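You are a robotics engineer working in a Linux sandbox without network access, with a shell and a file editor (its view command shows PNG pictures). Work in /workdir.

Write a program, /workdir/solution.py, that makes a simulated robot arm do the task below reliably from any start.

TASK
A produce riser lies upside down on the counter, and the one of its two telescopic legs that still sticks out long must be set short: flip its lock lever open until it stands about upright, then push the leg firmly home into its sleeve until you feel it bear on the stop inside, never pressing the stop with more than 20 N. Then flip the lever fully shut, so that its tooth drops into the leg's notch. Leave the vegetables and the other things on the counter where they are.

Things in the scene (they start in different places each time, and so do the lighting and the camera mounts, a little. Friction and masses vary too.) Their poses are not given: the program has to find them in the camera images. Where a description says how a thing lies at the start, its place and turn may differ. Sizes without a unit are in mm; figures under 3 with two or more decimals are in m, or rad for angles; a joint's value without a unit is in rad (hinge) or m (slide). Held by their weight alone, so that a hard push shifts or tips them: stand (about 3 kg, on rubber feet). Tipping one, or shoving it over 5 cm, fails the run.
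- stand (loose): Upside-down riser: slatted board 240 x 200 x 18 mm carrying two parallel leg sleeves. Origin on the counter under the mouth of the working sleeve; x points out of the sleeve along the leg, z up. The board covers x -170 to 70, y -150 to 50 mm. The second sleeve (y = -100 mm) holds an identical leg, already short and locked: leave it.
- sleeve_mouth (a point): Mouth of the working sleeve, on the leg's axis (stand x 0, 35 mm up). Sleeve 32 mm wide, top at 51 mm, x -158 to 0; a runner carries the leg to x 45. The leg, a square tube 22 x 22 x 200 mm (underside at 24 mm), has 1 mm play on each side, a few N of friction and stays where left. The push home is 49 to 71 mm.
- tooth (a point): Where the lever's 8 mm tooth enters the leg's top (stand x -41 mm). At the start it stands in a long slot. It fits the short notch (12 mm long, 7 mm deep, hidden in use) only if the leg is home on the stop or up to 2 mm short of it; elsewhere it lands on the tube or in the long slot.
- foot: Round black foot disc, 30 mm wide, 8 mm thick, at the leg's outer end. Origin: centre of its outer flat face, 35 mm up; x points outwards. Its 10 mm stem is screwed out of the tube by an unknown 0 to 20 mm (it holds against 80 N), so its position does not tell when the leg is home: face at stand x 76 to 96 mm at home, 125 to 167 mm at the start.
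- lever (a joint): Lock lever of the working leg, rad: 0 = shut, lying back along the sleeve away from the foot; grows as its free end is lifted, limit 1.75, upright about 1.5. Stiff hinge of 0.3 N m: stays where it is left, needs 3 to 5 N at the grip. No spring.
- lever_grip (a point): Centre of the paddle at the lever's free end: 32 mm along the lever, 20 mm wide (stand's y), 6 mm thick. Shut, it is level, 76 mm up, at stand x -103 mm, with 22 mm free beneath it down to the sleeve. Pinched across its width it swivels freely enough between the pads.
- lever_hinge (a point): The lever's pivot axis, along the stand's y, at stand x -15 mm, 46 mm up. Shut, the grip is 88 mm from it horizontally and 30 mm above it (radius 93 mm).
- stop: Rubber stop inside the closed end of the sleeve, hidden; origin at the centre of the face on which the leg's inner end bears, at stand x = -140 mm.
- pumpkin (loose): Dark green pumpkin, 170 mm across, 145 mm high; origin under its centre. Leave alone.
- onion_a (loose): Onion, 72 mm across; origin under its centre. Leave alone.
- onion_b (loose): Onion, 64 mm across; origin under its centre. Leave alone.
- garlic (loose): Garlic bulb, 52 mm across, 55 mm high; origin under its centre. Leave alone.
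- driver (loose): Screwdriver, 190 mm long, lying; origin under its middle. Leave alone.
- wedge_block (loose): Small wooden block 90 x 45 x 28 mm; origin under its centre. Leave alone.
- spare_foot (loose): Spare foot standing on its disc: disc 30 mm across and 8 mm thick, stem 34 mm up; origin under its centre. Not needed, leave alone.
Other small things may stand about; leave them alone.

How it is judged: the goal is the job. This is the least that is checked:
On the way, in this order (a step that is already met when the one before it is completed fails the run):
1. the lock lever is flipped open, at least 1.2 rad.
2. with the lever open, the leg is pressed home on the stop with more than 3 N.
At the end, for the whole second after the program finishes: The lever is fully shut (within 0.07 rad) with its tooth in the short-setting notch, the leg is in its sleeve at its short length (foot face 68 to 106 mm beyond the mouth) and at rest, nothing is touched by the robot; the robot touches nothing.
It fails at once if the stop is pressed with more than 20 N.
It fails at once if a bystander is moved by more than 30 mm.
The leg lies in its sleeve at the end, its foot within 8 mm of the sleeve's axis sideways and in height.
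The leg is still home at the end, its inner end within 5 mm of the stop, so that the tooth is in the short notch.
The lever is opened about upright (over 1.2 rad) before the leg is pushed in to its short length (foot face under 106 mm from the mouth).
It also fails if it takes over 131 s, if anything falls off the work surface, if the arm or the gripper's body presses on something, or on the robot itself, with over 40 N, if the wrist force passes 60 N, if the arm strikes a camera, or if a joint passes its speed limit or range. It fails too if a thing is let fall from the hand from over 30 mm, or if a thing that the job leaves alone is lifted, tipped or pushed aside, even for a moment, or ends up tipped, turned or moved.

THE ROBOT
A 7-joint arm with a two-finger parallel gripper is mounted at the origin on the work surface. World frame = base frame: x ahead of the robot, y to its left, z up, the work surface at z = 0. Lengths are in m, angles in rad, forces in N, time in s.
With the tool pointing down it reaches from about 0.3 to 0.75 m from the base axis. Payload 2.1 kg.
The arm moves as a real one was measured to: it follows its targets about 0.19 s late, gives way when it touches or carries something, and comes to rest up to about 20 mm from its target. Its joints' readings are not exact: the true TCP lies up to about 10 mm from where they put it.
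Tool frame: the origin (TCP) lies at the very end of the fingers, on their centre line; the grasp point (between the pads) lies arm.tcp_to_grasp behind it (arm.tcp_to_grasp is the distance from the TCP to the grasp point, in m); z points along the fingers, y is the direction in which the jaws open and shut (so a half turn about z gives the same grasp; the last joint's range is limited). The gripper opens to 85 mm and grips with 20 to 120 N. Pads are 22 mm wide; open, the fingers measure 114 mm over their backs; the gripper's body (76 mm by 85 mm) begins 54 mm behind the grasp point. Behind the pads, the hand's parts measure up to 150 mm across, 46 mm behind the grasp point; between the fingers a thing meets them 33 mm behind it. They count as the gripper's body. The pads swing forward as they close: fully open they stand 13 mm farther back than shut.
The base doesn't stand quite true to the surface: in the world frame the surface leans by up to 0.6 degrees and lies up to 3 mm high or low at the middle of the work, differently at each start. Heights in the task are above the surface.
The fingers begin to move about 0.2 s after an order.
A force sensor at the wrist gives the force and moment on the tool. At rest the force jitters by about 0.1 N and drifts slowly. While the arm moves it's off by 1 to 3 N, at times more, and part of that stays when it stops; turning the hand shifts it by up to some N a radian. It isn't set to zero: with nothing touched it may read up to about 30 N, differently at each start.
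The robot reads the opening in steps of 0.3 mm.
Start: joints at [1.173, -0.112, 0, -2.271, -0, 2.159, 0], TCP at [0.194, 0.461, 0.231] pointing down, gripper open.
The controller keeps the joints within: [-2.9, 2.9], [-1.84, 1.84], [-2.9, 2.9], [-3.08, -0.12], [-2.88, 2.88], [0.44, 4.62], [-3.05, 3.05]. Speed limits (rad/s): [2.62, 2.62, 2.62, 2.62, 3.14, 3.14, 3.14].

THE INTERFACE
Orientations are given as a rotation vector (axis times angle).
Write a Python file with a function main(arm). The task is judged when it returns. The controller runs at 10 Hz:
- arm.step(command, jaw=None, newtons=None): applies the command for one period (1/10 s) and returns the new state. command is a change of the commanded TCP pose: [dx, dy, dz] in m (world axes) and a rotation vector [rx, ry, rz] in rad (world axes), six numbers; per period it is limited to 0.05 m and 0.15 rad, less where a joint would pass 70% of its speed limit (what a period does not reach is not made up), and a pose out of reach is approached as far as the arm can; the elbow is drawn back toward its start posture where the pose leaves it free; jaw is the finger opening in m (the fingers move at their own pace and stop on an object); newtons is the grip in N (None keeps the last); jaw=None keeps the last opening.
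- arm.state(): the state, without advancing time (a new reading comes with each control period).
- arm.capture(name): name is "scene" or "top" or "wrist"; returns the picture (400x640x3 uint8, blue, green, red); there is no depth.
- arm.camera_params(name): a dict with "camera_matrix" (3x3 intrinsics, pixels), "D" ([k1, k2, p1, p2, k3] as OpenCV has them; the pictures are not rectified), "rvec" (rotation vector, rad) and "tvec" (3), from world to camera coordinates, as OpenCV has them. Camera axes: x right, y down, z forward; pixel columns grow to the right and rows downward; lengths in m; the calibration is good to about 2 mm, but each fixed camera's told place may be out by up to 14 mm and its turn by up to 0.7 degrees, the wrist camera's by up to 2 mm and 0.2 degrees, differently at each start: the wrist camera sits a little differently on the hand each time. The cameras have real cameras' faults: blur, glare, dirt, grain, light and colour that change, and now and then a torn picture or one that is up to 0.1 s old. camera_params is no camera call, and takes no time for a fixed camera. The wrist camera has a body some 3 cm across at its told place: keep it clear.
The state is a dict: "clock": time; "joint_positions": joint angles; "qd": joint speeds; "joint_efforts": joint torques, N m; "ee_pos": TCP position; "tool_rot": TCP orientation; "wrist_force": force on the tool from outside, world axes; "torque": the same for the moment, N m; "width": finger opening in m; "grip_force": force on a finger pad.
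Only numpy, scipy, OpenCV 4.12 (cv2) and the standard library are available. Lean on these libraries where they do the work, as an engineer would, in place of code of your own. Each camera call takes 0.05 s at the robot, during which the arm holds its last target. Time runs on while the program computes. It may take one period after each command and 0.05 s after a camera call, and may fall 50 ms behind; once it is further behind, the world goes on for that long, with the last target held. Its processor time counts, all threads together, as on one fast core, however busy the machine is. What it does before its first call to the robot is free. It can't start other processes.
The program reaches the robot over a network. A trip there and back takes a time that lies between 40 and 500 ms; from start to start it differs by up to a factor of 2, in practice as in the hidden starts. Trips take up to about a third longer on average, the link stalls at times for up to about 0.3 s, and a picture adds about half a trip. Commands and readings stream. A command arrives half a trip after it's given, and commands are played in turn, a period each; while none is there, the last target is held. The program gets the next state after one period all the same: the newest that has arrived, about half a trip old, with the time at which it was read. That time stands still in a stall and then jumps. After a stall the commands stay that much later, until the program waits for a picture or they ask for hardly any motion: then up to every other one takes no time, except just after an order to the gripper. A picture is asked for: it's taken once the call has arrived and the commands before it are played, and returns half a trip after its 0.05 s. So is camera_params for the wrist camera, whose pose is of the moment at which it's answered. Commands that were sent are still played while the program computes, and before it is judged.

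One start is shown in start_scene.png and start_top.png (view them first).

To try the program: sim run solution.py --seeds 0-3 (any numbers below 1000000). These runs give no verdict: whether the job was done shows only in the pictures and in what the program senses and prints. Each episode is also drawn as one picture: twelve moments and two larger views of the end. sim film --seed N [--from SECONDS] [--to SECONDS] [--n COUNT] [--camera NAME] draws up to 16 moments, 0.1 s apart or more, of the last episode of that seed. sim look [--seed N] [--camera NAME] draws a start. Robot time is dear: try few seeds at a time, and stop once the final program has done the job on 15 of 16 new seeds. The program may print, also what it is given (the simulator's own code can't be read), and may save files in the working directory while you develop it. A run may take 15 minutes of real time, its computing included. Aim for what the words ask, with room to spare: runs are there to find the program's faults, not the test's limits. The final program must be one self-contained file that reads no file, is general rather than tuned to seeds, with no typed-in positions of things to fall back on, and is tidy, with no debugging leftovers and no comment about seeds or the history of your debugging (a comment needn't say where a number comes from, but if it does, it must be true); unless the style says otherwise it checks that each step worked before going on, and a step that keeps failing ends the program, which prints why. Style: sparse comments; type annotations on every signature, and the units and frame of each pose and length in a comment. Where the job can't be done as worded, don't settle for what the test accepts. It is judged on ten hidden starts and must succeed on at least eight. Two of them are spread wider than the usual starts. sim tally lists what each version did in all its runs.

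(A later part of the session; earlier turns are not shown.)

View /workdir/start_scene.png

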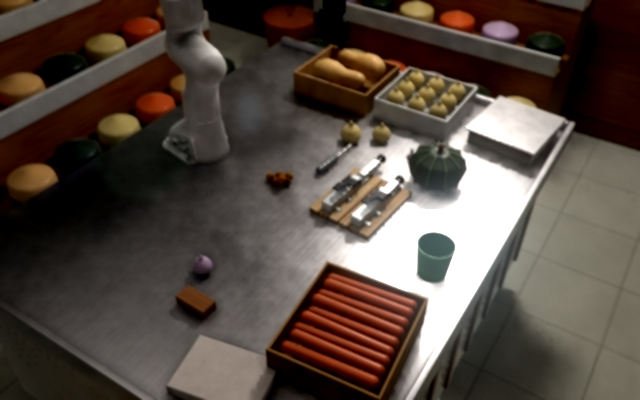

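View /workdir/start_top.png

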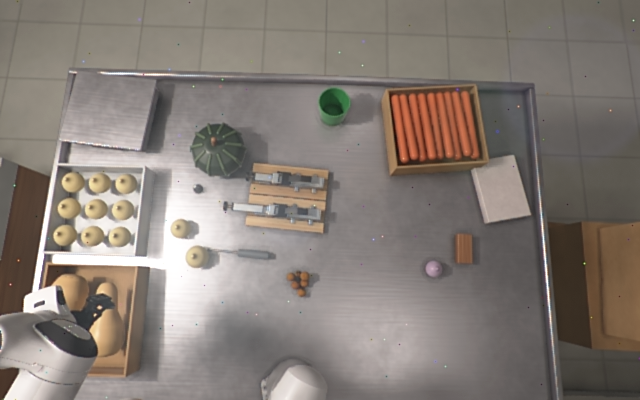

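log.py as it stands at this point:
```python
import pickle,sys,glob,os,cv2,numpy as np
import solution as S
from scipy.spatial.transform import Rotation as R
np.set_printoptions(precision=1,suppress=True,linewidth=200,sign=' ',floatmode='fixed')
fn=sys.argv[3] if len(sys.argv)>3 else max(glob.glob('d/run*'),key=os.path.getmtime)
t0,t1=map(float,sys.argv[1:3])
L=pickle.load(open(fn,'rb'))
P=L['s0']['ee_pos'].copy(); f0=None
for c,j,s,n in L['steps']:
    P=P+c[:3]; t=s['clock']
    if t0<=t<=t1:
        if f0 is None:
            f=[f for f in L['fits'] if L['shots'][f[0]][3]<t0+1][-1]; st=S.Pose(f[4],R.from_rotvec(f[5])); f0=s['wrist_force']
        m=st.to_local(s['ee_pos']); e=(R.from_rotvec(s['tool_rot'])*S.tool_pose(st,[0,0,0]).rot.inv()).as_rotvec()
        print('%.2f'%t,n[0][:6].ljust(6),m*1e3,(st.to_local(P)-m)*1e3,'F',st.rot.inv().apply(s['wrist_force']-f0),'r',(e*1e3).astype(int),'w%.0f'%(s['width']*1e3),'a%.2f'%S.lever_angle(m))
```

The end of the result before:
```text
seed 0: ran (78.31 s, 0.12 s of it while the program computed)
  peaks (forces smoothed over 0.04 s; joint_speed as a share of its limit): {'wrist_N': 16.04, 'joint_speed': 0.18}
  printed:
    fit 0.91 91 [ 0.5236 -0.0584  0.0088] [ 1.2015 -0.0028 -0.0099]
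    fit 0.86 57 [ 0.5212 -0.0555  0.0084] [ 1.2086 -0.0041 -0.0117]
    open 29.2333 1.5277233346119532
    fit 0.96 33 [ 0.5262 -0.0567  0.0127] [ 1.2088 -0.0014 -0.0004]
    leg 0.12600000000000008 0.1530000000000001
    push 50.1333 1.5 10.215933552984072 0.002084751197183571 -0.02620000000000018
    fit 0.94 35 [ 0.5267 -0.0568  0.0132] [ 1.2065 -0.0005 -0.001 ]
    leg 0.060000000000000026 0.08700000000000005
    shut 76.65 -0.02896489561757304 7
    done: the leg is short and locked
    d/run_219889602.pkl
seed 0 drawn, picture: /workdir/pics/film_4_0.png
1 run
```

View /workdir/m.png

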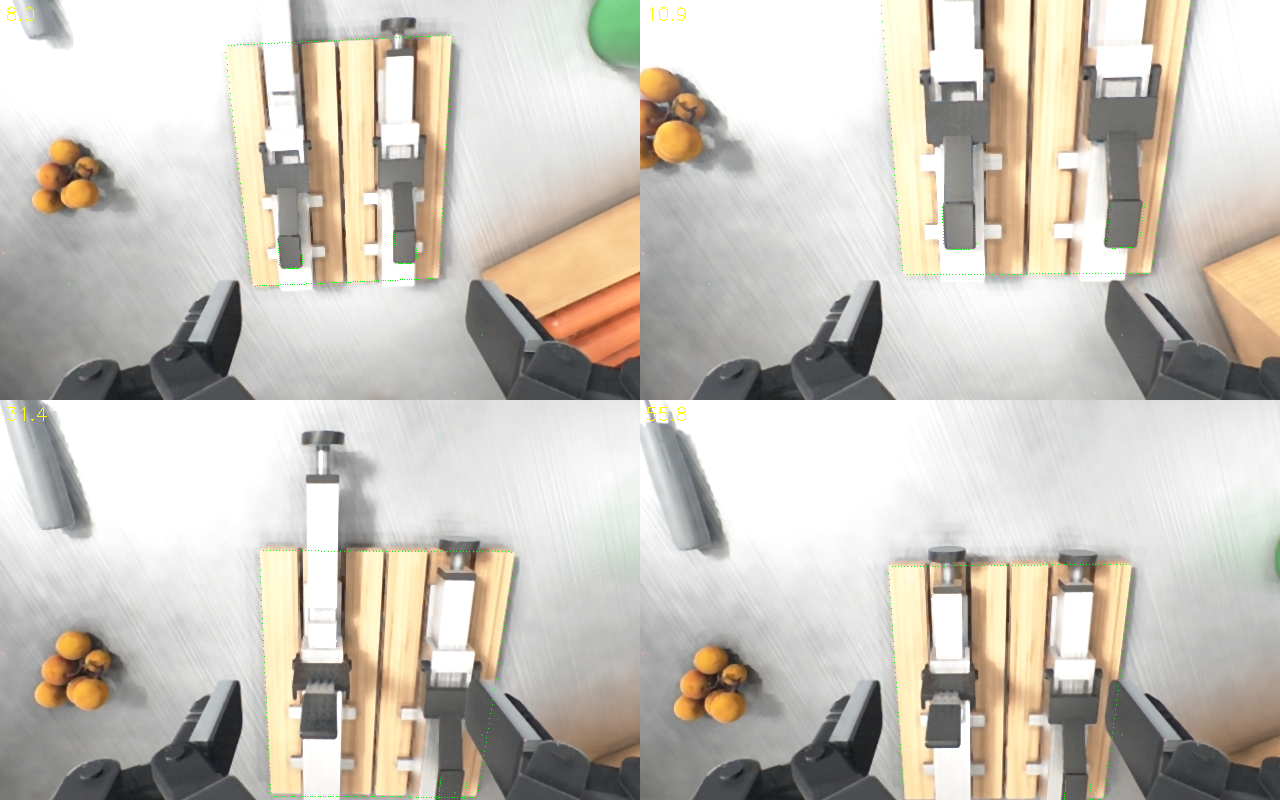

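```bash
cd /workdir; python3 log.py 32 53 | awk 'NR%3==0'; echo; python3 log.py 56.5 78 | awk 'NR%3==0'
```

View /workdir/pics/film_4_0.png

```text
32.23 move   [ 45.0 -10.9 176.6] [ 51.7   2.9 -14.7] F [ 0.0  0.0  0.0] r [-1  3  4] w85 a1.64
32.54 move   [ 51.2  -9.0 174.8] [ 94.5   5.9 -32.1] F [-1.0  0.0  0.4] r [-1  6  3] w61 a1.68
32.83 move   [ 85.8  -0.3 163.0] [ 90.0   0.1 -32.1] F [-0.7 -0.3  0.2] r [  1  22   4] w17 a1.90
33.12 move   [ 136.5    7.1  143.7] [ 41.5  -7.1 -13.7] F [ 0.8  0.3 -0.6] r [  7  28   6] w0 a2.18
33.39 move   [ 166.9    9.9  130.4] [11.1 -9.9 -0.4] F [ 0.6  1.0  0.2] r [ 11  32   6] w0 a2.32
33.71 wait   [ 173.7    8.3  127.6] [ 4.3 -8.3  2.4] F [-0.2  0.2 -0.3] r [ 12  31   6] w0 a2.35
34.04 wait   [ 173.8    7.8  128.2] [ 4.2 -7.8  1.8] F [-0.1  0.2 -0.0] r [ 12  30   6] w0 a2.35
34.32 move   [ 173.4    7.6  128.1] [  7.4 -12.6  -8.4] F [-0.1  0.3 -0.3] r [ 11  30   6] w0 a2.35
34.61 move   [ 173.3    7.3  128.0] [  8.7 -14.0 -32.3] F [-0.3  0.4 -0.1] r [  9  29   6] w0 a2.35
34.92 move   [ 177.6    3.0  121.8] [  4.7 -10.5 -47.0] F [ 0.1  0.3  0.1] r [ 10  13   1] w0 a2.38
35.23 move   [180.8  -0.8  98.4] [  0.2  -6.6 -28.4] F [-0.3  0.2  0.2] r [11  7 -1] w0 a2.49
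35.53 move   [182.0  -2.9  74.9] [-2.4 -3.0 -4.9] F [-0.5  0.1 -0.0] r [10  6 -3] w0 a2.60
35.84 move   [181.6  -3.7  68.6] [-3.1 -1.2  1.4] F [-0.1  0.6  0.0] r [ 6  4 -3] w0 a2.63
36.13 move   [181.2  -3.9  68.0] [-3.7  0.3 -2.8] F [-0.2  0.4  0.3] r [ 3  2 -1] w0 a2.64
36.42 move   [180.5  -3.4  66.6] [ -3.8   1.0 -13.1] F [-0.0  0.5 -0.0] r [ 1  1  0] w0 a2.64
36.74 move   [179.1  -1.6  63.2] [ -2.9  -0.1 -21.4] F [ 0.0  0.5 -0.3] r [ 0  0  0] w0 a2.66
37.04 move   [ 177.1    1.2   54.8] [ -0.5  -3.5 -17.8] F [-0.4 -0.2 -0.2] r [ 0 -1  0] w0 a2.70
37.33 move   [ 176.4    2.2   42.6] [ 1.0 -5.5 -5.6] F [-0.1  0.0 -0.0] r [ 0 -1  0] w0 a2.76
37.64 move   [ 176.1    2.5   36.6] [ 1.6 -6.3  0.4] F [-0.3  0.1 -0.2] r [-1  0  0] w0 a2.79
37.92 settle [ 176.1    2.4   36.6] [ 2.3 -7.2  0.7] F [-0.3  0.2  0.1] r [-2  0  0] w0 a2.79
38.24 settle [ 176.2    2.4   36.6] [ 2.9 -7.9  0.8] F [-0.4  0.0  0.1] r [-2  0  0] w0 a2.79
38.51 settle [ 176.1    2.3   36.6] [ 3.5 -8.5  0.9] F [-0.4  0.1  0.1] r [-2  0  0] w0 a2.79
38.84 settle [ 176.1    2.3   36.6] [ 4.1 -9.3  1.0] F [-0.3  0.1 -0.0] r [-2  0  0] w0 a2.79
39.11 settle [ 176.1    2.3   36.6] [  4.8 -10.0   1.2] F [-0.1  0.1 -0.1] r [-3  0  0] w0 a2.79
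39.42 settle [ 176.4    1.6   37.1] [ 5.0 -9.9  0.6] F [-0.2  0.2  0.1] r [-2 -2  0] w0 a2.79
39.73 wait   [ 177.0    0.7   37.7] [ 4.4 -9.0  0.0] F [-0.0  0.2  0.1] r [-2 -4  0] w0 a2.79
40.02 press_ [177.4  -0.1  37.6] [-0.0 -8.2 -0.2] F [ 0.2  0.3 -0.2] r [-2 -4  0] w0 a2.79
40.33 press_ [177.3  -0.4  37.4] [-5.9 -7.8 -0.1] F [ 0.3  0.3 -0.3] r [-2 -4  0] w0 a2.79
40.63 press_ [174.2  -2.1  37.2] [-8.8 -5.5  0.1] F [ 0.3  0.4  0.2] r [-5 -4 -5] w0 a2.79
40.94 press_ [170.4  -4.3  37.2] [-11.0  -1.8   0.0] F [ 0.1  0.9  0.1] r [ -7  -5 -11] w0 a2.79
41.21 press_ [167.7  -5.3  36.8] [-14.3   1.2   0.4] F [ 1.2  0.1 -0.0] r [ -9  -4 -15] w0 a2.79
41.51 press_ [165.8  -5.4  36.1] [-18.4   2.7   1.5] F [ 2.3  0.4  1.4] r [-10  -3 -17] w0 a2.80
41.83 press_ [160.9  -6.5  34.6] [-19.5   6.2   3.5] F [ 1.9  0.4  1.6] r [-10  -3 -11] w0 a2.80
42.13 press_ [152.9  -5.8  33.4] [-17.5   7.6   6.3] F [ 1.3 -0.2  1.2] r [-10   0  -5] w0 a2.81
42.44 press_ [146.3  -3.5  33.9] [-16.9   6.1   6.8] F [ 1.2  0.0  0.5] r [-8  2 -2] w0 a2.81
42.70 press_ [140.4  -1.2  33.8] [-17.0   4.1   7.7] F [ 1.5 -0.3  0.2] r [-5  4 -1] w0 a2.81
43.01 press_ [134.3  -1.0  33.9] [-16.9   4.1   8.8] F [ 1.7 -0.4 -0.4] r [-2  2  0] w0 a2.81
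43.33 press_ [127.8  -1.0  33.9] [-16.4   4.6   9.8] F [ 1.8 -0.7 -0.9] r [ 0  1  0] w0 a2.81
43.62 press_ [122.0  -0.5  34.3] [-13.8   4.3  10.3] F [ 1.5 -0.6 -1.2] r [ 0  1  0] w0 a2.80
43.88 press_ [ 116.8    0.4   35.3] [-10.4   3.2   9.8] F [ 1.2 -0.7 -1.2] r [ 0  2  0] w0 a2.80
44.24 press_ [ 112.6    1.3   36.5] [-8.0  1.7  8.7] F [ 1.1 -0.5 -1.2] r [ 0  3  0] w0 a2.79
44.51 press_ [ 111.7    1.5   36.8] [-8.9  1.0  8.3] F [ 1.3 -0.3 -1.5] r [ 0  2  0] w0 a2.78
44.83 press_ [ 109.5    1.4   36.8] [-8.5  0.6  8.5] F [ 1.0  0.2 -1.2] r [ 0  2  0] w0 a2.78
45.13 press_ [ 107.5    1.4   36.8] [-8.3  0.2  8.6] F [ 0.6  0.1 -1.1] r [ 0  3  0] w0 a2.78
45.42 press_ [ 105.7    1.2   36.8] [-8.3 -0.1  8.7] F [ 0.8  0.3 -1.2] r [ 0  2  0] w0 a2.78
45.74 press_ [ 103.8    0.9   36.7] [-8.2 -0.1  8.8] F [ 1.0  0.4 -1.1] r [ 0  2  0] w0 a2.78
46.03 press_ [ 102.1    0.5   36.7] [-8.3  0.2  8.9] F [ 1.1  0.3 -1.3] r [ 0  1  0] w0 a2.78
46.34 press_ [ 100.7    0.2   36.8] [-8.7  0.5  8.9] F [ 1.8  0.7 -1.0] r [ 1  0  0] w0 a2.78
46.63 press_ [ 100.7    0.2   36.8] [-10.5   0.5   9.0] F [ 2.4  0.4 -1.4] r [ 1 -1  0] w0 a2.78
46.94 press_ [ 100.6    0.1   36.8] [-12.2   0.5   9.0] F [ 3.3  0.4 -1.7] r [ 1 -2  1] w0 a2.78
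47.23 press_ [100.5  -0.1  36.8] [-13.9   0.8   9.1] F [ 4.2  0.4 -1.9] r [ 2 -3  1] w0 a2.78
47.52 press_ [100.4  -0.3  36.8] [-15.7   1.1   9.1] F [ 4.8  0.2 -2.2] r [ 3 -4  1] w0 a2.78
47.84 press_ [100.4  -0.5  36.8] [-17.4   1.4   9.2] F [ 5.8  0.2 -2.4] r [ 3 -5  1] w0 a2.78
48.11 press_ [100.3  -0.6  36.9] [-19.1   1.7   9.2] F [ 6.4 -0.0 -2.5] r [ 3 -5  1] w0 a2.78
48.44 press_ [100.3  -0.6  36.9] [-20.9   1.9   9.2] F [ 7.3  0.1 -2.6] r [ 3 -5  1] w0 a2.78
48.70 press_ [100.3  -0.7  37.0] [-22.7   2.1   9.1] F [ 7.9  0.0 -2.7] r [ 3 -5  1] w0 a2.78
49.03 press_ [100.2  -0.8  37.2] [-24.4   2.6   8.8] F [ 8.8 -0.0 -2.6] r [ 3 -5  1] w0 a2.78
49.34 wait   [100.1  -0.9  37.5] [-24.9   2.7   8.5] F [ 9.6  0.1 -2.6] r [ 3 -6  1] w0 a2.77
49.63 wait   [100.0  -0.8  37.6] [-24.8   2.6   8.3] F [10.2 -0.0 -2.7] r [ 3 -6  1] w0 a2.77
49.93 wait   [100.1  -0.7  37.7] [-24.9   2.6   8.3] F [10.2 -0.1 -2.7] r [ 4 -6  1] w0 a2.77
50.23 move   [100.0  -0.8  37.7] [-23.2   2.6   8.3] F [10.1 -0.1 -2.7] r [ 4 -6  0] w0 a2.77
50.53 move   [100.0  -0.8  37.7] [-3.2  2.6  8.3] F [10.2 -0.1 -2.8] r [ 4 -6  0] w0 a2.77
50.73 move   [100.2  -0.6  37.7] [ 16.6   2.5   8.3] F [ 8.0 -0.0 -2.7] r [ 4 -6  1] w0 a2.77
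51.09 move   [ 101.5    0.2   37.6] [ 16.9   1.7   8.4] F [-0.3  0.3 -0.6] r [ 5 -5  3] w0 a2.77
51.44 move   [ 114.3    3.1   39.5] [ 4.2 -1.3  6.5] F [ 0.4  0.0 -0.4] r [  9 -10  20] w0 a2.76
51.73 move   [ 116.8    3.3   40.1] [ 1.7 -1.5  8.0] F [-0.1 -0.1 -0.1] r [  9 -12  23] w0 a2.76
52.01 move   [ 116.8    3.3   40.1] [ 1.7 -1.5 37.8] F [-0.1 -0.1 -0.1] r [  9 -12  23] w0 a2.76
52.33 move   [ 117.3    2.2   41.5] [ 1.1 -0.3 87.4] F [-0.3  0.3 -0.9] r [  9 -13  23] w0 a2.75
52.62 move   [118.8  -0.7  66.7] [ -0.3   2.6 108.7] F [-0.1  0.0 -0.8] r [  9 -10  23] w0 a2.57
52.93 move   [119.5  -2.0 122.8] [-1.1  3.9 71.2] F [-0.5  0.1  0.1] r [  9 -12  24] w0 a2.22

56.74 move   [ 55.5 -17.8 185.1] [-41.0  19.7  -8.9] F [ 0.6 -0.8  0.7] r [ 2 -6 -9] w76 a1.68
57.04 move   [ 28.4  -5.0 173.6] [-13.9   6.8   2.5] F [ 0.3  0.8 -0.0] r [  4  17 -11] w55 a1.54
57.34 move   [  17.3    0.6  170.4] [-2.7  1.3  5.8] F [-0.3 -0.0  0.2] r [  5  18 -13] w55 a1.47
57.64 settle [  17.3    0.7  171.1] [-6.7  0.7  2.7] F [ 0.2 -0.2  0.2] r [  5  17 -13] w55 a1.47
57.95 settle [  17.2    0.2  170.4] [-8.1  1.1  2.5] F [ 0.3 -0.2  0.1] r [  5  12 -10] w55 a1.47
58.25 settle [  14.6    0.2  167.8] [-6.5  1.2  5.2] F [ 0.2  0.3  0.3] r [ 5  5 -4] w55 a1.46
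58.54 wait   [  13.1    0.4  167.3] [-5.3  1.0  5.7] F [ 0.3 -0.0  0.4] r [ 4  2 -3] w55 a1.45
58.85 move   [  12.2    0.4  167.6] [-4.5  0.9  4.7] F [ 0.6  0.0  0.0] r [ 4  1 -3] w55 a1.44
59.14 move   [  12.1    0.5  167.7] [-4.9  0.6 -5.8] F [ 0.4 -0.0 -0.0] r [ 5  1 -2] w55 a1.44
59.42 move   [  12.2    0.6  166.8] [ -5.2   0.3 -22.1] F [ 0.4 -0.2  0.2] r [ 5  0 -2] w55 a1.44
59.76 move   [  11.0    3.5  158.5] [ -4.2  -3.3 -27.4] F [ 0.3 -0.4  0.4] r [ 3 -5 -1] w55 a1.45
60.05 move   [  10.1    5.5  143.7] [ -2.7  -7.8 -15.7] F [ 0.1 -0.3 -0.2] r [ 1 -7 -1] w55 a1.47
60.34 move   [   9.9    4.9  130.4] [-2.1 -8.7 -2.4] F [ 0.4 -0.4  0.1] r [ 0 -4  0] w55 a1.49
60.65 move   [   9.8    4.8  127.1] [-1.6 -9.9  0.9] F [-0.1 -0.3  0.2] r [ 0 -1  0] w55 a1.50
60.95 settle [   9.8    4.8  127.1] [ -1.1 -11.8  -2.3] F [-0.0 -0.4  0.2] r [ 0 -1  0] w55 a1.50
61.23 settle [   9.9    4.5  126.9] [ -0.9 -12.8  -3.1] F [-0.1 -0.6  0.2] r [ 0 -2  0] w55 a1.50
61.56 settle [  10.1    3.5  123.8] [ -0.7 -13.0  -0.4] F [ 0.0 -0.0  0.0] r [ 0 -1  0] w55 a1.51
61.81 settle [  10.5    2.3  122.7] [ -0.9 -12.5   0.6] F [ 0.1  0.1 -0.0] r [ 0  0  0] w55 a1.52
62.16 settle [  10.9    0.6  122.4] [ -1.3 -10.9   0.8] F [ 0.3 -0.1  0.1] r [ 0 -1  0] w55 a1.52
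62.46 wait   [ 11.2  -0.2 122.3] [ -1.5 -10.1   0.9] F [ 0.1  0.1  0.3] r [ 0 -1  0] w55 a1.53
62.73 pinch_ [ 11.3  -0.3 122.2] [-1.6 -9.9  1.0] F [ 0.1  0.2  0.2] r [ 0 -1  0] w55 a1.53
63.06 pinch_ [ 11.2  -0.3 122.2] [-1.6 -9.9  1.1] F [ 0.1  0.4  0.3] r [ 0 -1  0] w55 a1.53
63.34 wait   [ 11.3  -0.3 122.2] [-1.6 -9.9  1.0] F [ 0.4  6.6  6.6] r [ 0 -1  0] w30 a1.53
63.65 wait   [  11.9    4.4  122.5] [ -2.2 -14.6   0.7] F [-0.1 11.5 10.2] r [  1  12   4] w20 a1.53
63.96 wait   [  12.0    4.5  122.6] [ -2.3 -14.8   0.6] F [-1.0  7.8  4.6] r [  1  12   4] w19 a1.53
64.21 swing_ [  12.0    4.5  122.7] [ -5.4 -14.1   1.7] F [-1.0  7.9  4.6] r [  1  12   4] w19 a1.53
64.53 swing_ [  12.0    4.5  122.7] [-14.7 -12.3   4.5] F [-0.9  7.8  4.7] r [  1  12   4] w19 a1.54
64.86 swing_ [  11.8    4.5  122.6] [-23.9 -10.4   6.4] F [ 2.4  8.3  5.1] r [  1  12   4] w19 a1.53
65.14 swing_ [  10.0    4.6  123.0] [-31.6  -8.6   7.0] F [ 4.8  6.7  2.9] r [  1  12   3] w19 a1.51
65.45 swing_ [   3.6    4.8  123.8] [-34.6  -7.3   5.9] F [ 6.1  5.7  1.8] r [  1  10   6] w19 a1.44
65.76 swing_ [ -6.5   5.0 124.6] [-33.9  -6.2   3.7] F [ 5.1  4.7  1.9] r [ 0  3  2] w19 a1.33
66.05 swing_ [-14.4   5.2 124.4] [-35.2  -5.2   1.2] F [ 5.5  3.8  1.5] r [ 0 -1  0] w19 a1.25
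66.34 swing_ [-21.1   5.5 123.8] [-37.4  -4.5  -2.0] F [ 6.3  3.9  2.3] r [ 0 -4  0] w19 a1.18
66.64 swing_ [-31.1   5.7 122.1] [-35.8  -3.9  -5.0] F [ 5.3  3.5  2.5] r [ 0 -5  0] w19 a1.06
66.92 swing_ [-40.0   6.0 119.7] [-34.8  -3.3  -8.2] F [ 5.8  3.7  3.1] r [ 0 -5  0] w19 a0.96
67.24 swing_ [-49.0   6.3 116.4] [-33.0  -2.8 -11.4] F [ 5.6  2.2  3.1] r [-1 -7  0] w19 a0.86
67.56 swing_ [-56.7   6.5 113.0] [-31.7  -2.6 -15.4] F [ 5.9  1.3  1.5] r [ -2 -12   2] w19 a0.76
67.83 swing_ [-62.4   6.7 110.0] [-31.4  -2.5 -20.7] F [ 6.6 -0.2  1.6] r [ -4 -16   4] w19 a0.69
68.14 swing_ [-70.5   6.9 104.8] [-27.8  -2.7 -24.5] F [ 5.5  0.8  3.0] r [ -4 -15   3] w19 a0.58
68.46 swing_ [-78.5   7.1  98.3] [-23.4  -2.8 -27.2] F [ 4.6  1.4  4.5] r [ -4 -10   1] w19 a0.47
68.75 swing_ [-85.5   7.3  91.3] [-17.1  -2.7 -22.3] F [ 3.2  1.5  5.7] r [-3 -4 -1] w19 a0.36
69.03 swing_ [-91.5   7.5  83.8] [-12.0  -2.5 -16.7] F [ 2.1  1.8  5.9] r [-3  0 -2] w19 a0.26
69.36 swing_ [-94.8   7.6  78.9] [ -9.6  -2.2 -13.8] F [ 1.2  1.9  5.9] r [-2  2 -2] w19 a0.19
69.66 swing_ [-95.9   7.6  77.3] [ -9.5  -1.8 -14.1] F [ 2.0  1.4  5.4] r [-2  2 -1] w19 a0.17
69.96 swing_ [-97.2   7.6  75.1] [ -8.9  -1.5 -14.0] F [ 2.7  1.2  5.5] r [-3  1  0] w19 a0.14
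70.25 swing_ [-98.3   7.6  73.0] [ -8.3  -1.3 -14.1] F [ 2.5  1.0  5.5] r [-3  0  0] w19 a0.12
70.54 swing_ [-99.4   7.7  70.9] [ -7.7  -1.2 -14.2] F [ 3.0  0.9  5.7] r [-4  0  0] w19 a0.09
70.85 swing_ [-100.5    7.7   68.8] [ -6.9  -1.0 -14.3] F [ 2.5  0.9  5.3] r [-4  0  1] w19 a0.07
71.14 swing_ [-101.4    7.7   66.8] [ -6.2  -0.8 -14.6] F [ 2.5  1.1  5.1] r [-3  0  1] w19 a0.04
71.44 swing_ [-102.4    7.7   64.7] [ -5.6  -0.6 -14.7] F [ 1.7  0.8  5.8] r [-3  0  1] w19 a0.02
71.75 swing_ [-103.2    7.8   62.5] [ -5.0  -0.4 -14.7] F [ 1.7  0.7  5.4] r [-3  0  1] w19 a-0.01
72.03 swing_ [-103.8    7.8   60.8] [ -4.5  -0.3 -15.2] F [ 1.3  1.8  7.5] r [-2  0  1] w19 a-0.03
72.35 swing_ [-103.8    7.7   60.8] [ -4.8   0.1 -17.4] F [ 1.5  1.8  8.9] r [-1  0  1] w19 a-0.03
72.64 swing_ [-103.9    7.8   60.7] [ -5.1   0.5 -19.4] F [  1.6   2.3  10.8] r [ 0 -1  0] w19 a-0.03
72.93 wait   [-103.9    7.8   60.6] [ -5.4   0.8 -20.7] F [  1.7   3.0  12.6] r [ 0 -1  0] w19 a-0.03
73.25 wait   [-103.9    7.8   60.5] [ -5.4   0.8 -20.6] F [  1.7   3.6  14.7] r [ 0 -2  0] w19 a-0.03
73.55 wait   [-103.9    7.7   60.5] [ -5.4   0.8 -20.6] F [  1.7   3.9  15.6] r [ 0 -2  0] w19 a-0.03
73.85 wait   [-103.9    7.8   60.5] [ 0.0 -0.1  0.0] F [  1.8   4.0  15.7] r [ 0 -2  0] w19 a-0.03
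74.15 wait   [-103.8    7.7   60.7] [-0.1  0.1 -0.3] F [-0.2 -0.0  0.4] r [ 0 -3  1] w24 a-0.03
74.38 wait   [-103.7    7.9   60.5] [-0.2 -0.2 -0.0] F [-0.3 -0.1  0.4] r [ 0 -2  1] w55 a-0.03
74.74 move   [-103.7    7.9   60.5] [-0.2 -0.2  1.7] F [-0.2 -0.1  0.5] r [ 0 -2  1] w55 a-0.03
75.05 move   [-103.6    7.9   60.5] [-0.3 -0.2 26.8] F [-0.1  0.1  0.4] r [ 0 -2  1] w55 a-0.03
75.36 move   [-103.6    7.8   60.8] [-0.3 -0.0 69.4] F [-0.1  0.3  0.1] r [ 0 -3  1] w55 a-0.02
75.64 move   [-103.2    6.0   80.0] [-0.7  1.7 89.3] F [-0.1 -0.5  0.1] r [ 0 -7  1] w55 a0.16
75.95 move   [-102.5    4.4  128.6] [-1.4  3.3 56.4] F [-0.1 -0.1  0.1] r [  1 -12   1] w55 a0.50
76.21 move   [-102.2    5.2  162.6] [-1.7  2.5 22.4] F [ 0.2 -0.4  0.2] r [  2 -15   2] w55 a0.65
76.55 move   [-102.1    6.1  177.9] [-1.8  1.7  7.1] F [ 0.2 -0.0  0.0] r [  2 -17   2] w55 a0.70
```

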